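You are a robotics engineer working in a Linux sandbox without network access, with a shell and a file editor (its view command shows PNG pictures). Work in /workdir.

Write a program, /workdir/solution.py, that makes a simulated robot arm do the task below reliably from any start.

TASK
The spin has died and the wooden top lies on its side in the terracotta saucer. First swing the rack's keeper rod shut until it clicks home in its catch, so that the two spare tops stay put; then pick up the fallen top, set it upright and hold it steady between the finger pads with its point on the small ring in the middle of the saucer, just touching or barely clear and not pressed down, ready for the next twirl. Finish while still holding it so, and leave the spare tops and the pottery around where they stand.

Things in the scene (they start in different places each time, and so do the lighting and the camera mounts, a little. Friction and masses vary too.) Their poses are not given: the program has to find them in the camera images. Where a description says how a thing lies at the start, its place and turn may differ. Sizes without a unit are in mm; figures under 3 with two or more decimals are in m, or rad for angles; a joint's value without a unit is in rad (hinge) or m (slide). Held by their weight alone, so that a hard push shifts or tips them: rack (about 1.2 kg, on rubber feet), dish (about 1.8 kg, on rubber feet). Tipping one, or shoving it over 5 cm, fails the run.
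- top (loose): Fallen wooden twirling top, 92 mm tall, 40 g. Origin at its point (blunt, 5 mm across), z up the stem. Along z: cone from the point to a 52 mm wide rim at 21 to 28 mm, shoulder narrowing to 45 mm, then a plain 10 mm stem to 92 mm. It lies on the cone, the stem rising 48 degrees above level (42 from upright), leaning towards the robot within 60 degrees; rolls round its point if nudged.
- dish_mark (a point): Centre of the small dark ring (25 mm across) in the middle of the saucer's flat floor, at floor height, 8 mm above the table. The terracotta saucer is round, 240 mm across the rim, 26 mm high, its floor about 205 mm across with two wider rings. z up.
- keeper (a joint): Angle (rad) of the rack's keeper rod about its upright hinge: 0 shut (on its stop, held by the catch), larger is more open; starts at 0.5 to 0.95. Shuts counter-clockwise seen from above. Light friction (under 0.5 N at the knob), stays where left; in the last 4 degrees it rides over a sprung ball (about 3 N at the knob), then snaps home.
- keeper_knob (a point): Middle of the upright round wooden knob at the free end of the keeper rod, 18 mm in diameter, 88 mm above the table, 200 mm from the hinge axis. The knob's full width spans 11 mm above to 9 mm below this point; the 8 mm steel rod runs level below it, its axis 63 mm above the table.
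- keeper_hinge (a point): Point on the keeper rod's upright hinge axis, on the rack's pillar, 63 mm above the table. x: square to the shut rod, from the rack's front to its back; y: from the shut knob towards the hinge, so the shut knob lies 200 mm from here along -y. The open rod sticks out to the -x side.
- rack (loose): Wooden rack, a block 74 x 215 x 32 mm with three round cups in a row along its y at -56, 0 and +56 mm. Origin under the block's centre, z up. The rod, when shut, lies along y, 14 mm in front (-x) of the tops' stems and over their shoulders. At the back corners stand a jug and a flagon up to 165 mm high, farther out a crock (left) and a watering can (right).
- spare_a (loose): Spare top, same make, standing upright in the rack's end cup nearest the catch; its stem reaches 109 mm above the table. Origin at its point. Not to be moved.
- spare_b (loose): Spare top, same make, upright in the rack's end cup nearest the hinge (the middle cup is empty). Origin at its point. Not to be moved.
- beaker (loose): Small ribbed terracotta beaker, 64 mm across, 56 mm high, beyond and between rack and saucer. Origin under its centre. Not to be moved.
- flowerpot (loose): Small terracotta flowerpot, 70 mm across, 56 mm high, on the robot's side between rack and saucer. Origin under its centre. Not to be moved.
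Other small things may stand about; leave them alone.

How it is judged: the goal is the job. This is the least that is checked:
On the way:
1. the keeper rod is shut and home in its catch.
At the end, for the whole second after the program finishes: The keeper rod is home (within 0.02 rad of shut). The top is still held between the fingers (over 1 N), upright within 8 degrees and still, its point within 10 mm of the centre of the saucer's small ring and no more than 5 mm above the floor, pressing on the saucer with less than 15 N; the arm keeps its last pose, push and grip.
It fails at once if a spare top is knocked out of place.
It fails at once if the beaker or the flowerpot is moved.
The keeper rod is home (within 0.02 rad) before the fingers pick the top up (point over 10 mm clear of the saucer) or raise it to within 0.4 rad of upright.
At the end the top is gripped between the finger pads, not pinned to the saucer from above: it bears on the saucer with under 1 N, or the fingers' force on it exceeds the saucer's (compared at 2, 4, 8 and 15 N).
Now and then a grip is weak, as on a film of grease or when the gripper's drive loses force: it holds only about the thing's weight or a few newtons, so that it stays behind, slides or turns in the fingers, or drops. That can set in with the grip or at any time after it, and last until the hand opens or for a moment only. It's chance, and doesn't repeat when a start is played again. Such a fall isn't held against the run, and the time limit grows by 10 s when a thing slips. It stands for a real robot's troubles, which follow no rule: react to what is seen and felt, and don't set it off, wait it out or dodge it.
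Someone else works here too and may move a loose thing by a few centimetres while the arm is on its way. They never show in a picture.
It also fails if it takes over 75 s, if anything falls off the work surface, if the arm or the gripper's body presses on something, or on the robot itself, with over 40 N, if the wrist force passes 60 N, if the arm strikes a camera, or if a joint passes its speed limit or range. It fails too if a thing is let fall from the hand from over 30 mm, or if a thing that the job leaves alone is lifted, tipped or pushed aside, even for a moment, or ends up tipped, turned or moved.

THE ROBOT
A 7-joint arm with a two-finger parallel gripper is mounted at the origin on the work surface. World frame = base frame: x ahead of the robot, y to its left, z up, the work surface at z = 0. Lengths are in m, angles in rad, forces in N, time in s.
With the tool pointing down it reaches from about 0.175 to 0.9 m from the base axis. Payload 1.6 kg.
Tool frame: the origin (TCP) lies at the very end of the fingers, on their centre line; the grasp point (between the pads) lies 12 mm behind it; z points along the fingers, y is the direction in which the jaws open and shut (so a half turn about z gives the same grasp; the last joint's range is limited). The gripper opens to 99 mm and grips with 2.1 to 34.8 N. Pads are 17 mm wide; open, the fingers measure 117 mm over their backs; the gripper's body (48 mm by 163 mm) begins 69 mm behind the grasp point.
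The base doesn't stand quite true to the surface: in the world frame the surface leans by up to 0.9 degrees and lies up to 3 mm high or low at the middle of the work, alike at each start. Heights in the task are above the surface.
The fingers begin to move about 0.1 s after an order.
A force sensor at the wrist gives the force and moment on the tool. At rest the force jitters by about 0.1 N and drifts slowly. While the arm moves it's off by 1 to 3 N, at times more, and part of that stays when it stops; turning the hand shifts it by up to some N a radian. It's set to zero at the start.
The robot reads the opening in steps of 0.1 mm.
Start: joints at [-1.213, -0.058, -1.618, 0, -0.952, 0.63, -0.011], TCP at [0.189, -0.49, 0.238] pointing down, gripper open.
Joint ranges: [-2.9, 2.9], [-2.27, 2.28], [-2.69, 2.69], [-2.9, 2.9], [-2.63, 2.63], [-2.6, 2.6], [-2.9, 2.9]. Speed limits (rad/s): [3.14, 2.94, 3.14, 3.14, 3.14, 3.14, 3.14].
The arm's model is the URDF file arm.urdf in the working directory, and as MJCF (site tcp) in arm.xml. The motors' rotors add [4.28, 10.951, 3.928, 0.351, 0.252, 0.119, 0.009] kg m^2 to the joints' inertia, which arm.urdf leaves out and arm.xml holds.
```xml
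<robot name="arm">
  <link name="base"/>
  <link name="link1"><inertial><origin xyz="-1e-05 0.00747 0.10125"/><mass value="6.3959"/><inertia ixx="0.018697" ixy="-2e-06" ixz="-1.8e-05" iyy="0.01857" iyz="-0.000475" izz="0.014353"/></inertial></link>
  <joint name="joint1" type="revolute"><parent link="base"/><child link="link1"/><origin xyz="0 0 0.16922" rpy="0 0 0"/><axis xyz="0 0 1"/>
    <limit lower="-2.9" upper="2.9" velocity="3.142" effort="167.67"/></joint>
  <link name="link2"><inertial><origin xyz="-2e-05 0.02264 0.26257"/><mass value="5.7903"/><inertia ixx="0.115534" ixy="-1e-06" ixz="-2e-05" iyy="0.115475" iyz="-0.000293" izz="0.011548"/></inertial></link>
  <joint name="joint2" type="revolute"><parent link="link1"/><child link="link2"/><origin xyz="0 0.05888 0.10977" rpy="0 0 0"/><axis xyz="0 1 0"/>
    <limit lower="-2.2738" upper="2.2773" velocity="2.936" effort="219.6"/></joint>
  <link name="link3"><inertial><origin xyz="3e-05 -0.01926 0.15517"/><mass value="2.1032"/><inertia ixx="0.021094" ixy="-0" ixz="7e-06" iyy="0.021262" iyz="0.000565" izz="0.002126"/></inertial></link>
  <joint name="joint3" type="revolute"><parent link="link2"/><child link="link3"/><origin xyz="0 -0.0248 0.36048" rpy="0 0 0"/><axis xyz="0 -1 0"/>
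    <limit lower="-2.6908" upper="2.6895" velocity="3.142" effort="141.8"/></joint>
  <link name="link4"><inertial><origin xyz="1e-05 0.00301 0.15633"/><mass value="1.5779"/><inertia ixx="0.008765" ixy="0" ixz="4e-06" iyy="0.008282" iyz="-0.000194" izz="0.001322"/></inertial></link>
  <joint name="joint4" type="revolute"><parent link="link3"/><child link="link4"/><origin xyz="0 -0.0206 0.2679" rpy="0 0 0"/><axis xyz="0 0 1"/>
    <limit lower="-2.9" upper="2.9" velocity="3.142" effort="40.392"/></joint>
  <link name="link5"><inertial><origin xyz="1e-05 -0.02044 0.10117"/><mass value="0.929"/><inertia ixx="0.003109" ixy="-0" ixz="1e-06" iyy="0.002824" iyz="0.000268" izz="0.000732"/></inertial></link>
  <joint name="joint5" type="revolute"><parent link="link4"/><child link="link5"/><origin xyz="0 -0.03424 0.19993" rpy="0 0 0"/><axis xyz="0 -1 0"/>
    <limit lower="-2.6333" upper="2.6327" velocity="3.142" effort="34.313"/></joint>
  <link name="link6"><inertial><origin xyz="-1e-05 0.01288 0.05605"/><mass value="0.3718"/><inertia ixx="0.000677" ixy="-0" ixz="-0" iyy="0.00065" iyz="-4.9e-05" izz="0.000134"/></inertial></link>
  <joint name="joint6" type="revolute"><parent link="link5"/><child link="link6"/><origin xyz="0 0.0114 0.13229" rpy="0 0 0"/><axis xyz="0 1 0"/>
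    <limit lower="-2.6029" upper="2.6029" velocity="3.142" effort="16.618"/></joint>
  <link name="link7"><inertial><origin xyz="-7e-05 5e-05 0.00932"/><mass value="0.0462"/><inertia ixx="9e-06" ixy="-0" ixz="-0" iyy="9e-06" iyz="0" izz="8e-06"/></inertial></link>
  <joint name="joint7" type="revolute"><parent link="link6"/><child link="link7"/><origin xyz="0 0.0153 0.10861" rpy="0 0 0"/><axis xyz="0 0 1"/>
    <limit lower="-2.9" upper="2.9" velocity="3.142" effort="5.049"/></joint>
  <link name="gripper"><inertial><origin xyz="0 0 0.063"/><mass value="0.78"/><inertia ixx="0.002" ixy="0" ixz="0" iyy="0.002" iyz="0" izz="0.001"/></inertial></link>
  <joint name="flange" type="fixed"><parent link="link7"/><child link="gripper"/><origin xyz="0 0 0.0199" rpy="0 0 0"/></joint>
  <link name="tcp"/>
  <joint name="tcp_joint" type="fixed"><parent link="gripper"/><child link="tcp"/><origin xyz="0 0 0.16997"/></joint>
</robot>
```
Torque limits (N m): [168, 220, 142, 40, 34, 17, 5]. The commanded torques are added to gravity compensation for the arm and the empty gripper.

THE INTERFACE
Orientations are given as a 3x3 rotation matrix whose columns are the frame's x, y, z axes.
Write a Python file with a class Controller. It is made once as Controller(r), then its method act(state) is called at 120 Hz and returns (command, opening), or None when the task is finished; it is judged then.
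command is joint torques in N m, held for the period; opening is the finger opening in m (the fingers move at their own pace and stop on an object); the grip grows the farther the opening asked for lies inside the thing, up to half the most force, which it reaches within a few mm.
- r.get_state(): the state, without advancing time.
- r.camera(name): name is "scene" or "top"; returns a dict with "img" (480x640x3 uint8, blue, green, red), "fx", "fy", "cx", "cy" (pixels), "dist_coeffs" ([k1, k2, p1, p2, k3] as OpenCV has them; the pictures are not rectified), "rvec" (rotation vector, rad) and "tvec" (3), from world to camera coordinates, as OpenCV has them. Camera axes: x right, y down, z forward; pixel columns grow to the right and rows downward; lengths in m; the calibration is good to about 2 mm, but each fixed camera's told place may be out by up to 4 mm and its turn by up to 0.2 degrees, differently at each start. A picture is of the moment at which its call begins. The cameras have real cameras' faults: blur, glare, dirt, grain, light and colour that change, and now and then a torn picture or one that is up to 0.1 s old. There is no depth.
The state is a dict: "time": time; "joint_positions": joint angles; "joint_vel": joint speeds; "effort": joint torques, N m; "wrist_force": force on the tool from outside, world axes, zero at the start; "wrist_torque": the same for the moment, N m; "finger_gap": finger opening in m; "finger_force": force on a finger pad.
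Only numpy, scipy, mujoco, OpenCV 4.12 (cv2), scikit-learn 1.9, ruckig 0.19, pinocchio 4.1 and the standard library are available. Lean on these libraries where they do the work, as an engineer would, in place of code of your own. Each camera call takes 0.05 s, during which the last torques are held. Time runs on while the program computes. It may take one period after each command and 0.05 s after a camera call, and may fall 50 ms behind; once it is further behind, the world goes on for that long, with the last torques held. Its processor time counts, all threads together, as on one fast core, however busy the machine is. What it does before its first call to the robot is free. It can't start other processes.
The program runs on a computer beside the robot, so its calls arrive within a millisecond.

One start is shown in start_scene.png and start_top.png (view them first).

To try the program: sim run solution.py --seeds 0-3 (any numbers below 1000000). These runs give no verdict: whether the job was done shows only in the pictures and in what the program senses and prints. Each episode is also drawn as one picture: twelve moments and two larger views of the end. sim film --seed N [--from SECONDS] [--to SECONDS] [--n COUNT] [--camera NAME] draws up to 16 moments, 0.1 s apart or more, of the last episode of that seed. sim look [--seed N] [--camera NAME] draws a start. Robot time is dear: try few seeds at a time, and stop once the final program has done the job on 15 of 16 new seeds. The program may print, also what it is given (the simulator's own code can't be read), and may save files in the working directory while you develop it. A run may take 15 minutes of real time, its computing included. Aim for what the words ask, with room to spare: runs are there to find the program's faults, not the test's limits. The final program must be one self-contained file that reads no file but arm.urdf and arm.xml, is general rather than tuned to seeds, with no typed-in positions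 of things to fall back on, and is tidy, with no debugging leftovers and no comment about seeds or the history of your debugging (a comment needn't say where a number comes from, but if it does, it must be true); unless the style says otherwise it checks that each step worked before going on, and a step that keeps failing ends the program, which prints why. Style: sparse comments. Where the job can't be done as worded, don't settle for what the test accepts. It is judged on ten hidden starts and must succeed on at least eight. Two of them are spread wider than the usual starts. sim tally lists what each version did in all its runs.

View /workdir/start_scene.png

View /workdir/start_top.png

```bash
cd /workdir; ls -la; cat arm.xml; sim --help; sim run --help; sim film --help; sim look --help; nproc
```

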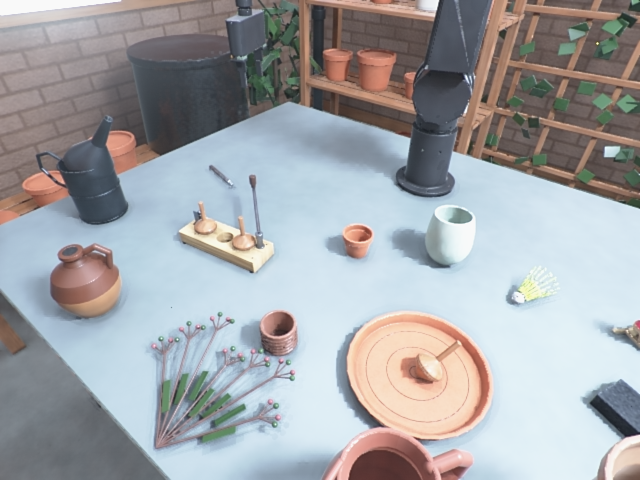

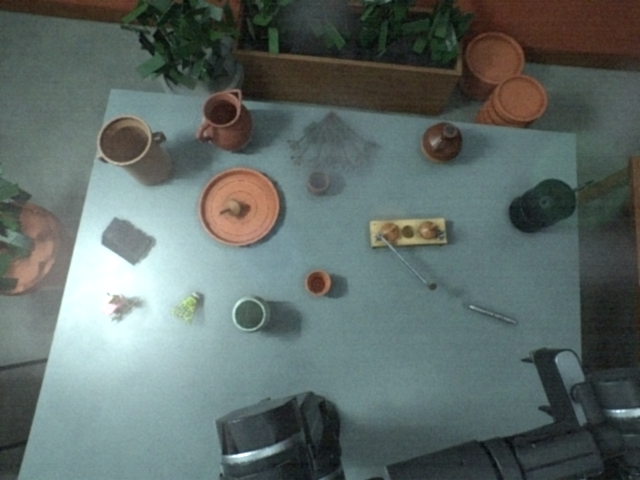

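```text
total 760
drwxr-xr-x  3 agent agent   4096 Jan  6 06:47 .
drwxr-xr-x 23 root  root    4096 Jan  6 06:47 ..
-rw-r--r--  1 agent agent   3472 Jan  1  1970 arm.urdf
-rw-r--r--  1 agent agent   2408 Jan  1  1970 arm.xml
drwxr-xr-x  2 agent agent   4096 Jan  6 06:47 pics
-rw-r--r--  1 agent agent 362702 Jan  1  1970 start_scene.png
-rw-r--r--  1 agent agent 389355 Jan  1  1970 start_top.png
<mujoco model="arm">
  <compiler angle="radian" eulerseq="XYZ"/>
  <worldbody>
    <body name="link1" pos="0 0 0.16922" euler="0 0 0">
      <joint name="joint1" axis="0 0 1" range="-2.9 2.9" armature="4.28"/>
      <inertial pos="-1e-05 0.00747 0.10125" mass="6.3959" fullinertia="0.018697 0.01857 0.014353 -2e-06 -1.8e-05 -0.000475"/>
      <body name="link2" pos="0 0.05888 0.10977" euler="0 0 0">
        <joint name="joint2" axis="0 1 0" range="-2.2738 2.2773" armature="11"/>
        <inertial pos="-2e-05 0.02264 0.26257" mass="5.7903" fullinertia="0.115534 0.115475 0.011548 -1e-06 -2e-05 -0.000293"/>
        <body name="link3" pos="0 -0.0248 0.36048" euler="0 0 0">
          <joint name="joint3" axis="0 -1 0" range="-2.6908 2.6895" armature="3.93"/>
          <inertial pos="3e-05 -0.01926 0.15517" mass="2.1032" fullinertia="0.021094 0.021262 0.002126 -0 7e-06 0.000565"/>
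          <body name="link4" pos="0 -0.0206 0.2679" euler="0 0 0">
            <joint name="joint4" axis="0 0 1" range="-2.9 2.9" armature="0.351"/>
            <inertial pos="1e-05 0.00301 0.15633" mass="1.5779" fullinertia="0.008765 0.008282 0.001322 0 4e-06 -0.000194"/>
            <body name="link5" pos="0 -0.03424 0.19993" euler="0 0 0">
              <joint name="joint5" axis="0 -1 0" range="-2.6333 2.6327" armature="0.252"/>
              <inertial pos="1e-05 -0.02044 0.10117" mass="0.929" fullinertia="0.003109 0.002824 0.000732 -0 1e-06 0.000268"/>
              <body name="link6" pos="0 0.0114 0.13229" euler="0 0 0">
                <joint name="joint6" axis="0 1 0" range="-2.6029 2.6029" armature="0.119"/>
                <inertial pos="-1e-05 0.01288 0.05605" mass="0.3718" fullinertia="0.000677 0.00065 0.000134 -0 -0 -4.9e-05"/>
                <body name="link7" pos="0 0.0153 0.10861" euler="0 0 0">
                  <joint name="joint7" axis="0 0 1" range="-2.9 2.9" armature="0.00923"/>
                  <inertial pos="-7e-05 5e-05 0.00932" mass="0.0462" fullinertia="9e-06 9e-06 8e-06 -0 -0 0"/>
                  <body name="gripper" pos="0 0 0.0199" euler="0 0 0">
                    <inertial pos="0 0 0.063" mass="0.78" diaginertia="0.002 0.002 0.001"/>
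                    <site name="tcp" pos="0 0 0.16997"/>
                  </body>
                </body>
              </body>
            </body>
          </body>
        </body>
      </body>
    </body>
  </worldbody>
</mujoco>usage: sim [-h] {run,look,film,tally} ...

positional arguments:
  {run,look,film,tally}

options:
  -h, --help            show this help message and exit
usage: sim run [-h] [--seeds SEEDS] [--film] program

positional arguments:
  program

options:
  -h, --help     show this help message and exit
  --seeds SEEDS
  --film
usage: sim film [-h] [--seed SEED] [--from START] [--to STOP] [--n N]
                [--camera CAMERA]

options:
  -h, --help       show this help message and exit
  --seed SEED
  --from START
  --to STOP
  --n N
  --camera CAMERA
usage: sim look [-h] [--seed SEED] [--camera CAMERA]

options:
  -h, --help       show this help message and exit
  --seed SEED
  --camera CAMERA
4
```

```bash
cd /workdir; mkdir -p dev data; cat > dev/probe.py <<'E'
import pickle, time, os, numpy as np
class Controller:
    def __init__(s, r):
        s.r=r; s.n=0; s.fr=[]
    def act(s, st):
        if s.n<6:
            nm=['scene','top'][s.n%2]
            c=s.r.camera(nm); s.fr.append((nm,c)); s.n+=1
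            return np.zeros(7),0.099
        k=len(os.listdir('/workdir/data'))
        pickle.dump(s.fr,open('/workdir/data/p%03d.pkl'%k,'wb'))
        print(k,st)
        for nm,c in s.fr[:2]: print(nm,{a:b for a,b in c.items() if a!='img'})
        return None
E
time sim run dev/probe.py --seeds 0-3; ls data pics; sim look --seed 5; sim tally
```

```text
seed 0: ran (1.65 s)
  peaks (forces smoothed over 0.04 s; joint_speed as a share of its limit): {'wrist_N': 0.03, 'joint_speed': 0.0}
  printed:
    2 {'time': 0.35, 'joint_positions': array([-1.21329298e+00, -5.72210628e-02, -1.61848902e+00,  5.61939433e-05,
           -9.51942026e-01,  6.29803052e-01, -1.13098941e-02]), 'joint_vel': array([-1.72282589e-03, -6.33067524e-05,  9.55478674e-04, -7.87483746e-04,
            1.89791141e-03, -4.10223180e-03,  2.55715157e-04]), 'effort': array([ 6.24818320e-02, -1.93341089e+01,  2.09787024e+01, -5.45313960e-01,
            1.42385722e+00,  1.76042812e-02, -8.50420168e-03]), 'wrist_force': array([0.04881854, 0.12766109, 0.03517676]), 'wrist_torque': array([-0.00802475, -0.00273788, -0.00781214]), 'finger_force': 0.0, 'finger_gap': 0.09903600000000001}
    scene {'fx': 391.58, 'fy': 391.13, 'cx': 319.92, 'cy': 238.51, 'dist_coeffs': array([-0.05389,  0.05909, -0.00084,  0.00067, -0.01916]), 'rvec': array([ 1.1883597 ,  2.27475291, -1.02547457]), 'tvec': array([ 0.27700205, -0.20157228,  1.16449648])}
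    top {'fx': 422.91999999999996, 'fy': 422.91999999999996, 'cx': 319.5, 'cy': 239.5, 'dist_coeffs': array([-0.05,  0.06,  0.  ,  0.  ,  0.  ]), 'rvec': array([ 2.1396909 , -2.1113028 ,  0.21430856]), 'tvec': array([-0.00896852,  0.48594916,  1.14453131])}
seed 1: ran (1.65 s)
  peaks (forces smoothed over 0.04 s; joint_speed as a share of its limit): {'wrist_N': 0.03, 'joint_speed': 0.0}
  printed:
    3 {'time': 0.35, 'joint_positions': array([-1.21330065e+00, -5.72093329e-02, -1.61848614e+00,  6.95684855e-05,
           -9.51950107e-01,  6.29795240e-01, -1.12964475e-02]), 'joint_vel': array([ 0.00145717, -0.00129373,  0.00086795,  0.0009243 , -0.0004197 ,
            0.00057075,  0.00026197]), 'effort': array([ 5.06399843e-02, -1.93269236e+01,  2.09794566e+01, -5.48919629e-01,
            1.40420534e+00,  2.86308619e-02, -8.65321057e-03]), 'wrist_force': array([-0.01653227,  0.08718119,  0.12224894]), 'wrist_torque': array([-0.00849293, -0.00114301, -0.00207179]), 'finger_force': 0.0, 'finger_gap': 0.09903600000000001}
    scene {'fx': 391.58, 'fy': 391.13, 'cx': 319.92, 'cy': 238.51, 'dist_coeffs': array([-0.05389,  0.05909, -0.00084,  0.00067, -0.01916]), 'rvec': array([ 1.16652713,  2.33662398, -1.03490505]), 'tvec': array([ 0.31065005, -0.22271024,  1.14541043])}
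    top {'fx': 422.91999999999996, 'fy': 422.91999999999996, 'cx': 319.5, 'cy': 239.5, 'dist_coeffs': array([-0.05,  0.06,  0.  ,  0.  ,  0.  ]), 'rvec': array([ 2.1533939 , -2.11557901,  0.25004585]), 'tvec': array([-0.02239894,  0.49069352,  1.12525325])}
seed 2: ran (1.65 s)
  peaks (forces smoothed over 0.04 s; joint_speed as a share of its limit): {'wrist_N': 0.03, 'joint_speed': 0.0}
  printed:
    1 {'time': 0.35, 'joint_positions': array([-1.21329518e+00, -5.72132339e-02, -1.61848957e+00,  5.91318977e-05,
           -9.51943679e-01,  6.29798880e-01, -1.13043300e-02]), 'joint_vel': array([ 0.0012198 ,  0.00229076,  0.00142193,  0.00068576,  0.00170233,
           -0.00079817,  0.00227537]), 'effort': array([ 7.11667795e-02, -1.93391684e+01,  2.10027732e+01, -5.51439900e-01,
            1.42695931e+00,  2.32866463e-02,  1.09484926e-03]), 'wrist_force': array([ 0.03775366, -0.09506832,  0.01215426]), 'wrist_torque': array([ 0.00266463, -0.00365916, -0.0022802 ]), 'finger_force': 0.0, 'finger_gap': 0.09903600000000001}
    scene {'fx': 391.58, 'fy': 391.13, 'cx': 319.92, 'cy': 238.51, 'dist_coeffs': array([-0.05389,  0.05909, -0.00084,  0.00067, -0.01916]), 'rvec': array([ 1.12418731,  2.31618779, -1.0402168 ]), 'tvec': array([ 0.29097919, -0.18599226,  1.14688088])}
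    top {'fx': 422.91999999999996, 'fy': 422.91999999999996, 'cx': 319.5, 'cy': 239.5, 'dist_coeffs': array([-0.05,  0.06,  0.  ,  0.  ,  0.  ]), 'rvec': array([ 2.113193  , -2.11154353,  0.18011837]), 'tvec': array([0.0232088 , 0.47973669, 1.12794762])}
seed 3: ran (1.65 s)
  peaks (forces smoothed over 0.04 s; joint_speed as a share of its limit): {'wrist_N': 0.03, 'joint_speed': 0.0}
  printed:
    0 {'time': 0.35, 'joint_positions': array([-1.21329214e+00, -5.72226490e-02, -1.61849275e+00,  6.47784854e-05,
           -9.51929168e-01,  6.29792189e-01, -1.12948402e-02]), 'joint_vel': array([ 1.72137488e-03, -7.25239713e-05,  2.55860917e-04,  7.67136338e-04,
            6.20346086e-04, -1.16232935e-03,  6.73983898e-04]), 'effort': array([ 8.49347099e-02, -1.93340094e+01,  2.09785816e+01, -5.41365669e-01,
            1.42072627e+00,  2.47494625e-02,  1.64434514e-03]), 'wrist_force': array([-0.041281  ,  0.02252658,  0.04841181]), 'wrist_torque': array([-0.00097291,  0.00674201, -0.00410725]), 'finger_force': 0.0, 'finger_gap': 0.09903600000000001}
    scene {'fx': 391.58, 'fy': 391.13, 'cx': 319.92, 'cy': 238.51, 'dist_coeffs': array([-0.05389,  0.05909, -0.00084,  0.00067, -0.01916]), 'rvec': array([ 1.12626932,  2.30175207, -1.08159703]), 'tvec': array([ 0.31402403, -0.16756421,  1.15742208])}
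    top {'fx': 422.91999999999996, 'fy': 422.91999999999996, 'cx': 319.5, 'cy': 239.5, 'dist_coeffs': array([-0.05,  0.06,  0.  ,  0.  ,  0.  ]), 'rvec': array([ 2.16139208, -2.12900668,  0.16535694]), 'tvec': array([-0.0138802 ,  0.46742989,  1.17533535])}
seed 0 drawn, picture: /workdir/pics/film_4_0.png
seed 1 drawn, picture: /workdir/pics/film_4_1.png
seed 2 drawn, picture: /workdir/pics/film_4_2.png
seed 3 drawn, picture: /workdir/pics/film_4_3.png
4 run
data:
p000.pkl
p001.pkl
p002.pkl
p003.pkl

pics:
film_4_0.png
film_4_1.png
film_4_2.png
film_4_3.png
picture: /workdir/pics/look_1.png
version 1, dev/probe.py: 4 runs, on seeds 0-3; peak wrist force 0 N, highest fall 0 mm, largest shift of a thing to be left alone 0 mm
The program as it stands hasn't run.

real	0m8.900s
user	0m0.016s
sys	0m0.008s
```

```bash
cd /workdir; cd data; mv p002.pkl s0.pkl; mv p003.pkl s1.pkl; mv p001.pkl s2.pkl; mv p000.pkl s3.pkl; cd ..
cat > dev/probe.py <<'E'
import pickle, numpy as np
class Controller:
    def __init__(s, r):
        s.r=r; s.n=0; s.fr=[]
    def act(s, st):
        if s.n<10:
            nm=['scene','top'][s.n%2]
            c=s.r.camera(nm); s.fr.append((nm,c)); s.n+=1
            return np.zeros(7),0.099
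        k='%08d'%int(abs(s.fr[0][1]['tvec'][0])*1e8)
        pickle.dump(s.fr,open('/workdir/data/k%s.pkl'%k,'wb'))
        print('KEY',k)
        return None
E
sim run dev/probe.py --seeds 4-19 | awk '/^seed.*ran/{s=$2; sub(":","",s)} /KEY/{print "mv data/k"$2".pkl data/s"s".pkl"}' | sh; ls data
cat > dev/mont.py <<'E'
import pickle,cv2,numpy as np
for ci,nm in enumerate(['scene','top']):
  for b in range(2):
    ims=[pickle.load(open(f'data/s{i}.pkl','rb'))[ci][1]['img'] for i in range(b*9,b*9+9)]
    cv2.imwrite(f'pics/m_{nm}{b}.png',np.vstack([np.hstack(ims[i:i+3]) for i in (0,3,6)]))
E
python3 dev/mont.py
```

View /workdir/pics/m_scene0.png

View /workdir/pics/m_top0.png

View /workdir/pics/film_4_0.png

```text
s0.pkl
s1.pkl
s10.pkl
s11.pkl
s12.pkl
s13.pkl
s14.pkl
s15.pkl
s16.pkl
s17.pkl
s18.pkl
s19.pkl
s2.pkl
s3.pkl
s4.pkl
s5.pkl
s6.pkl
s7.pkl
s8.pkl
s9.pkl
```

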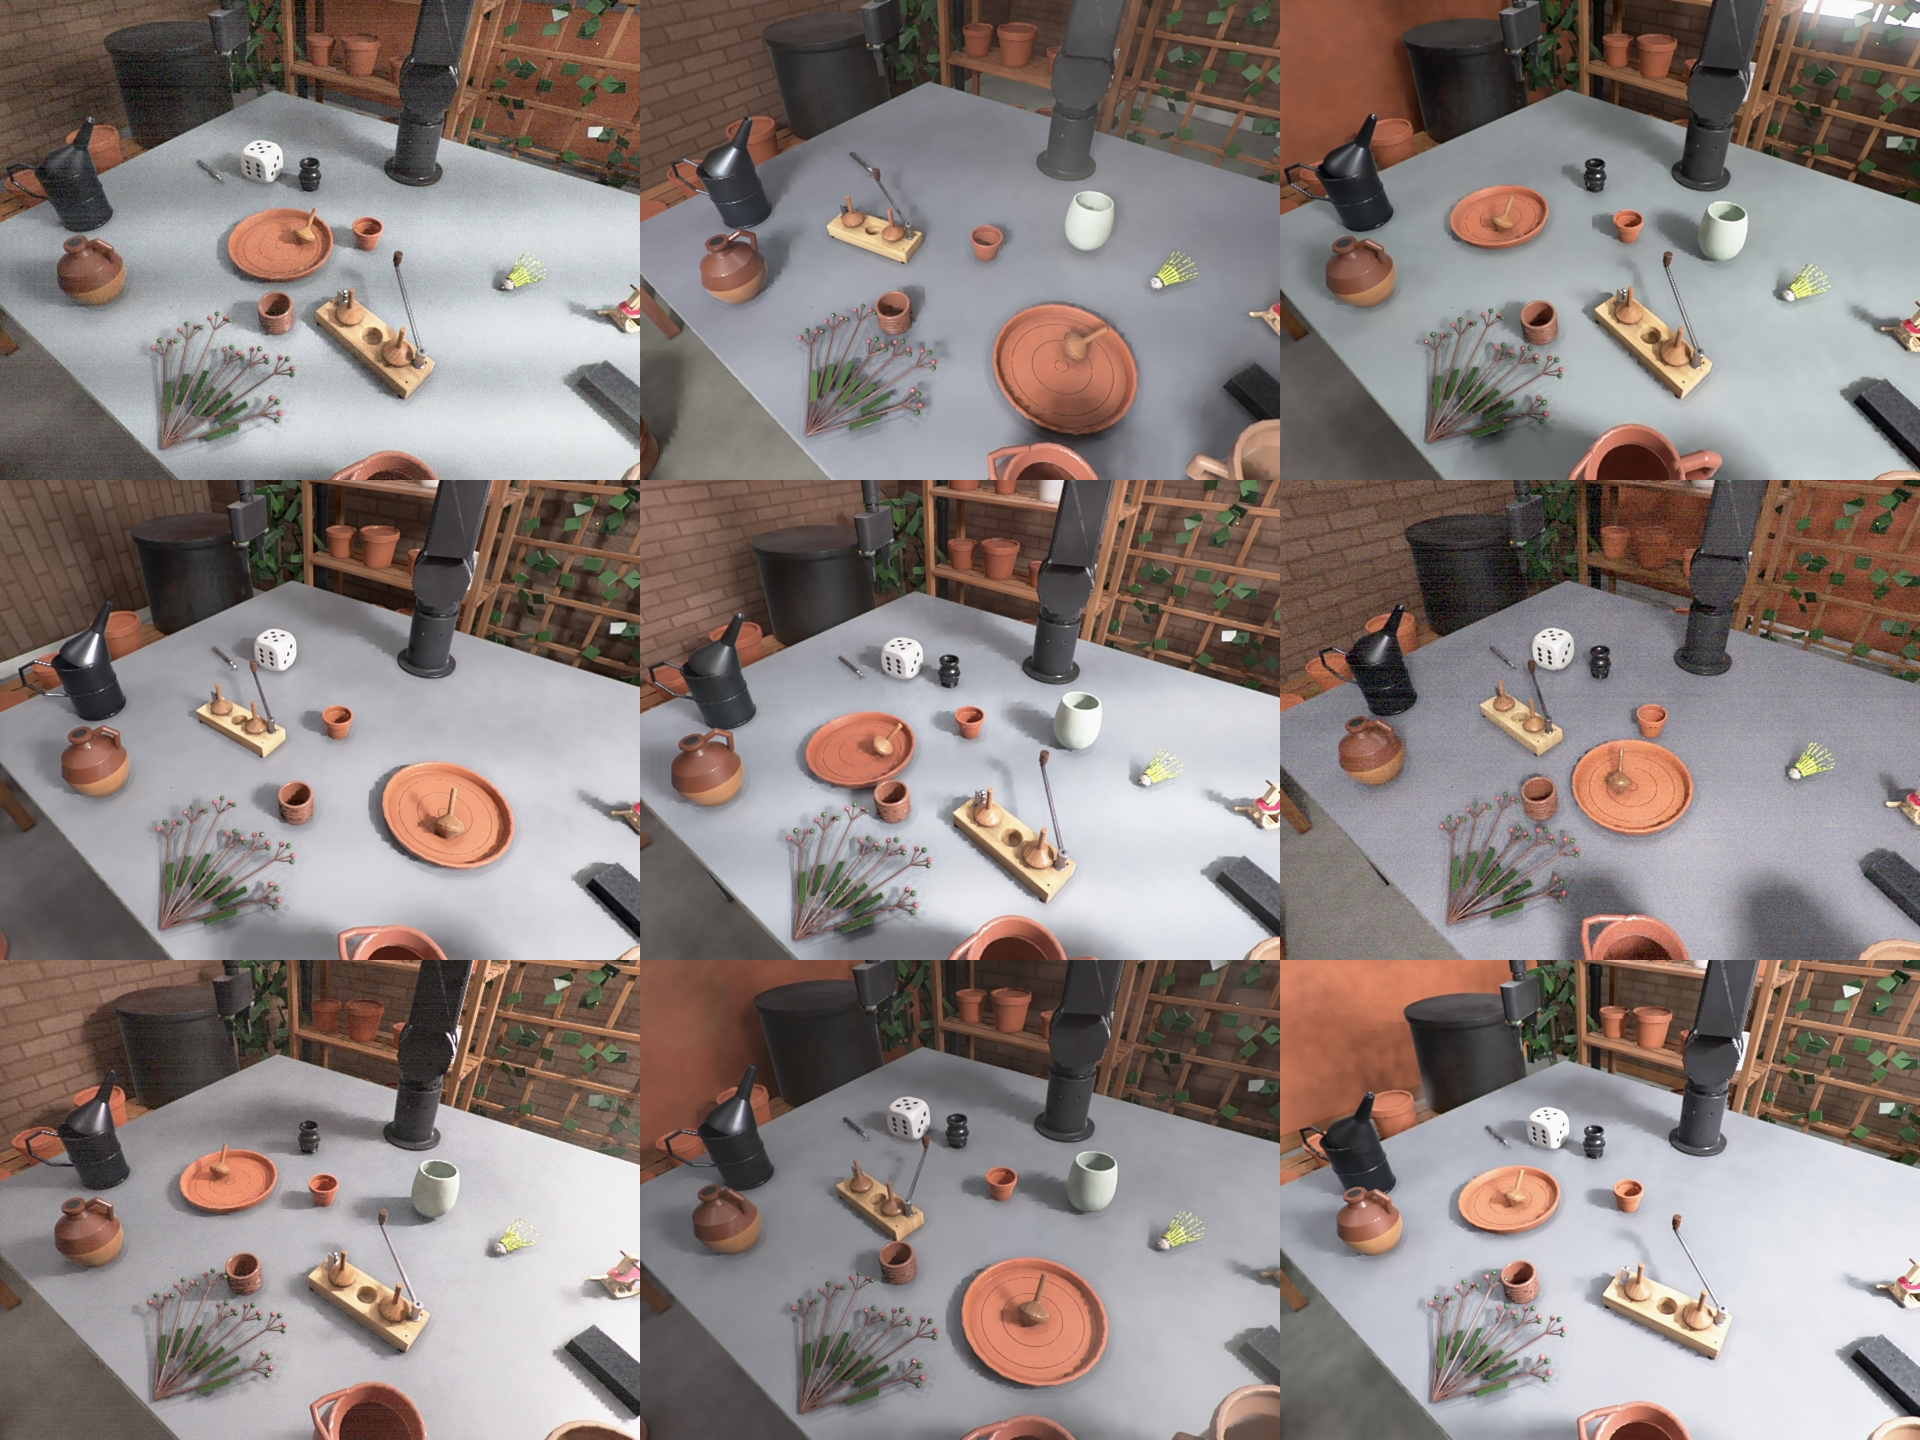

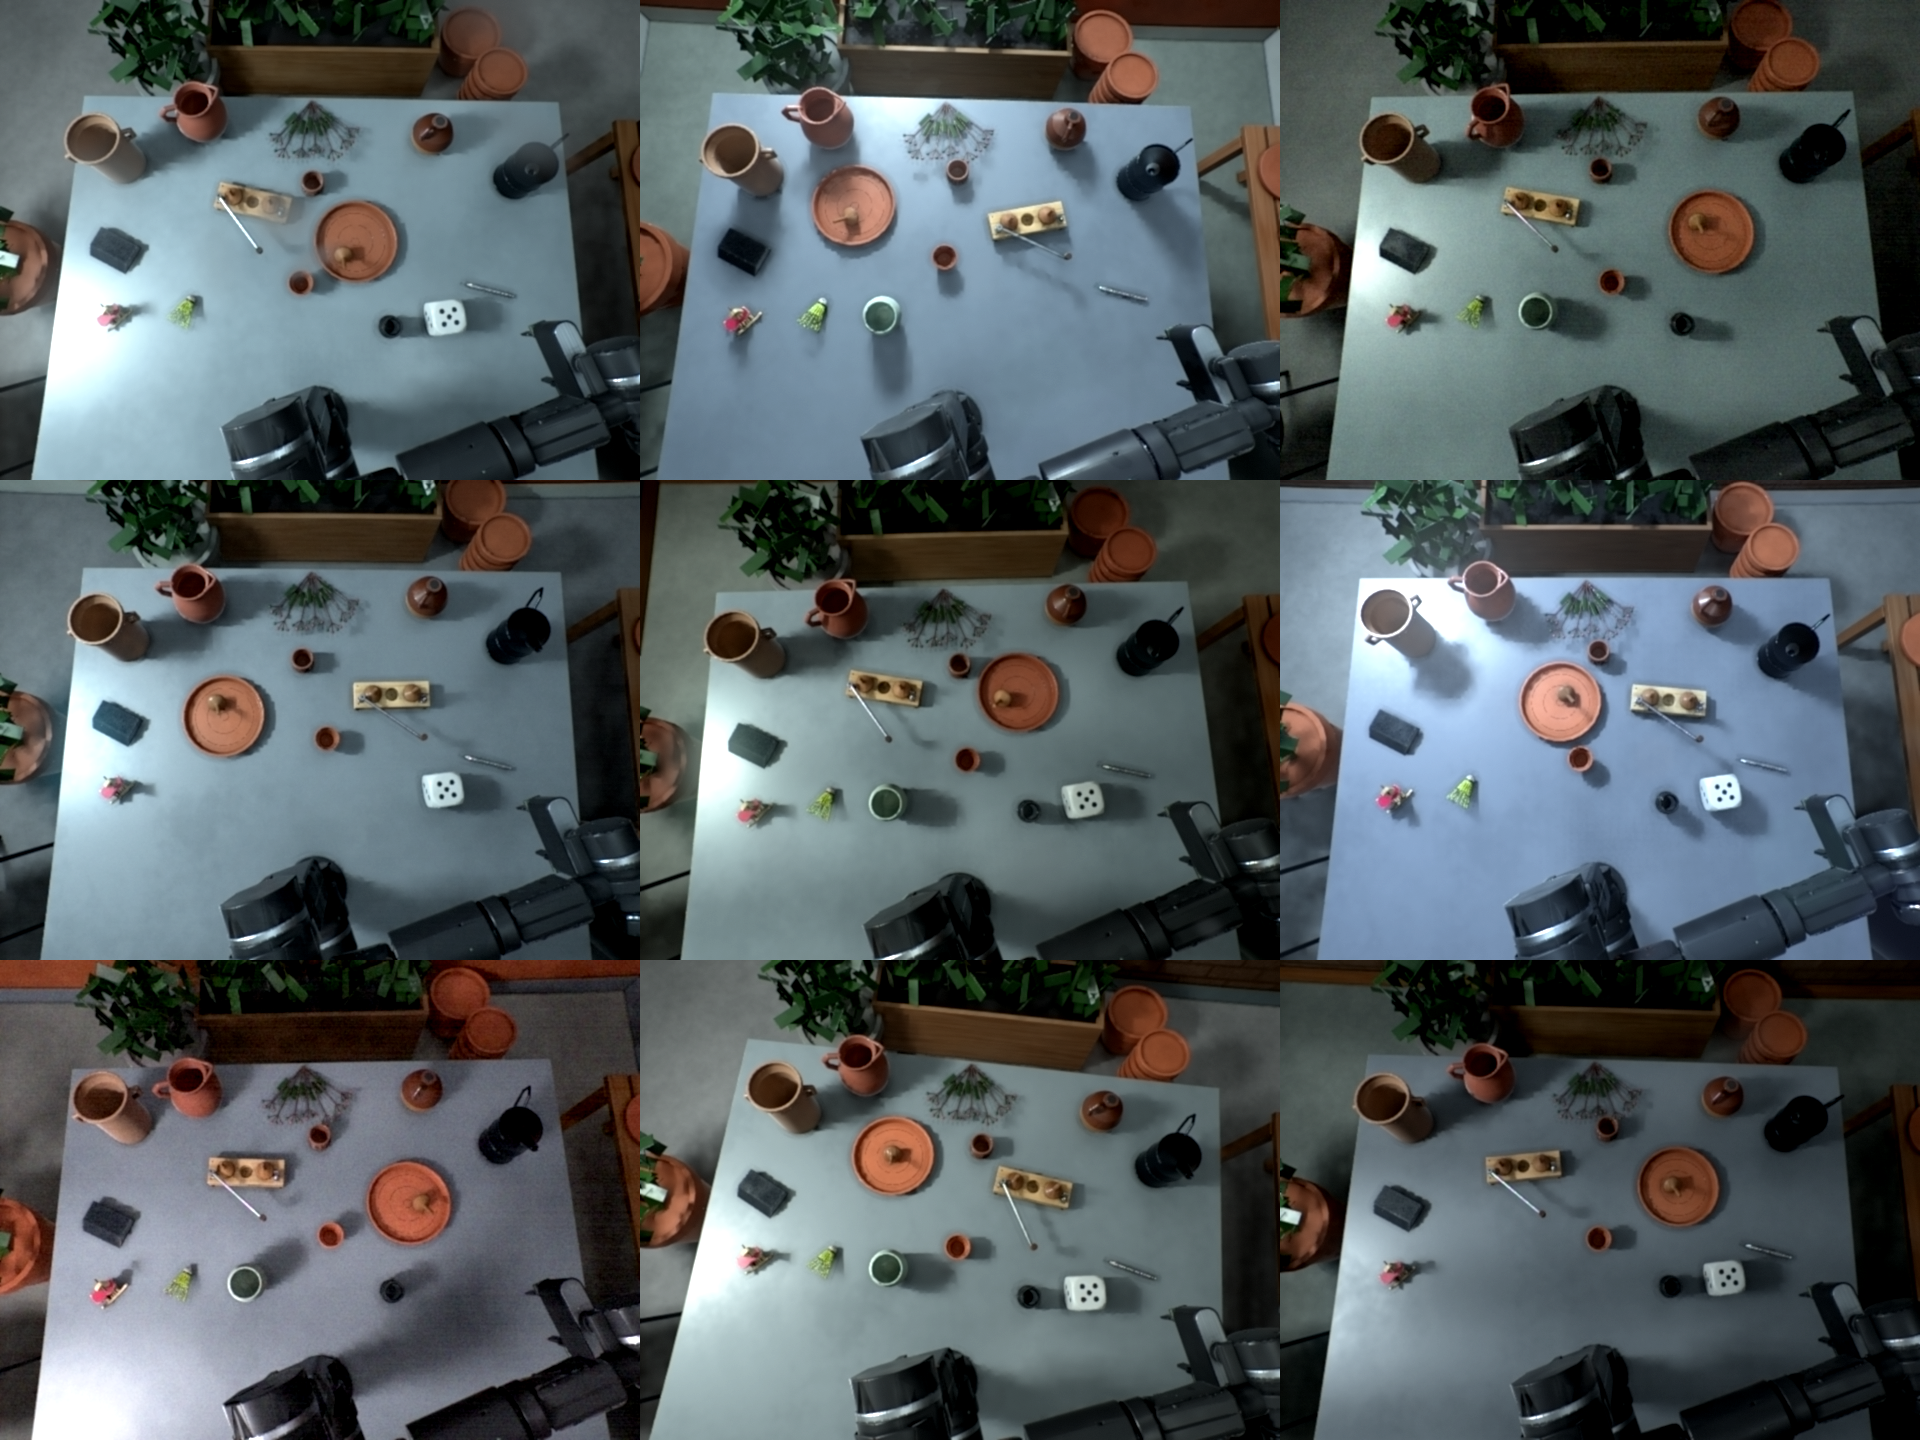

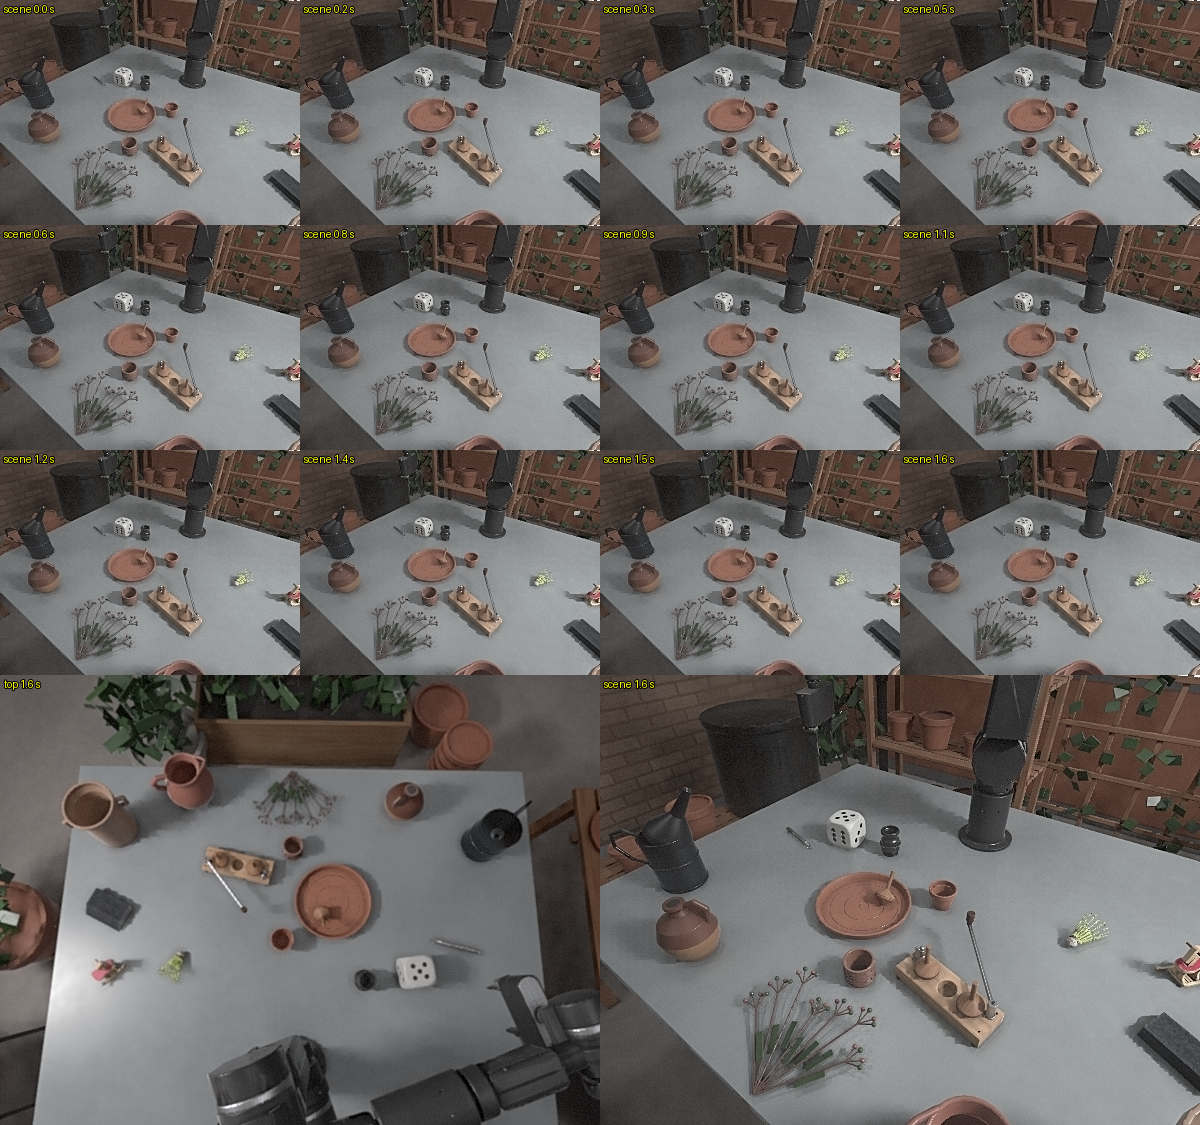

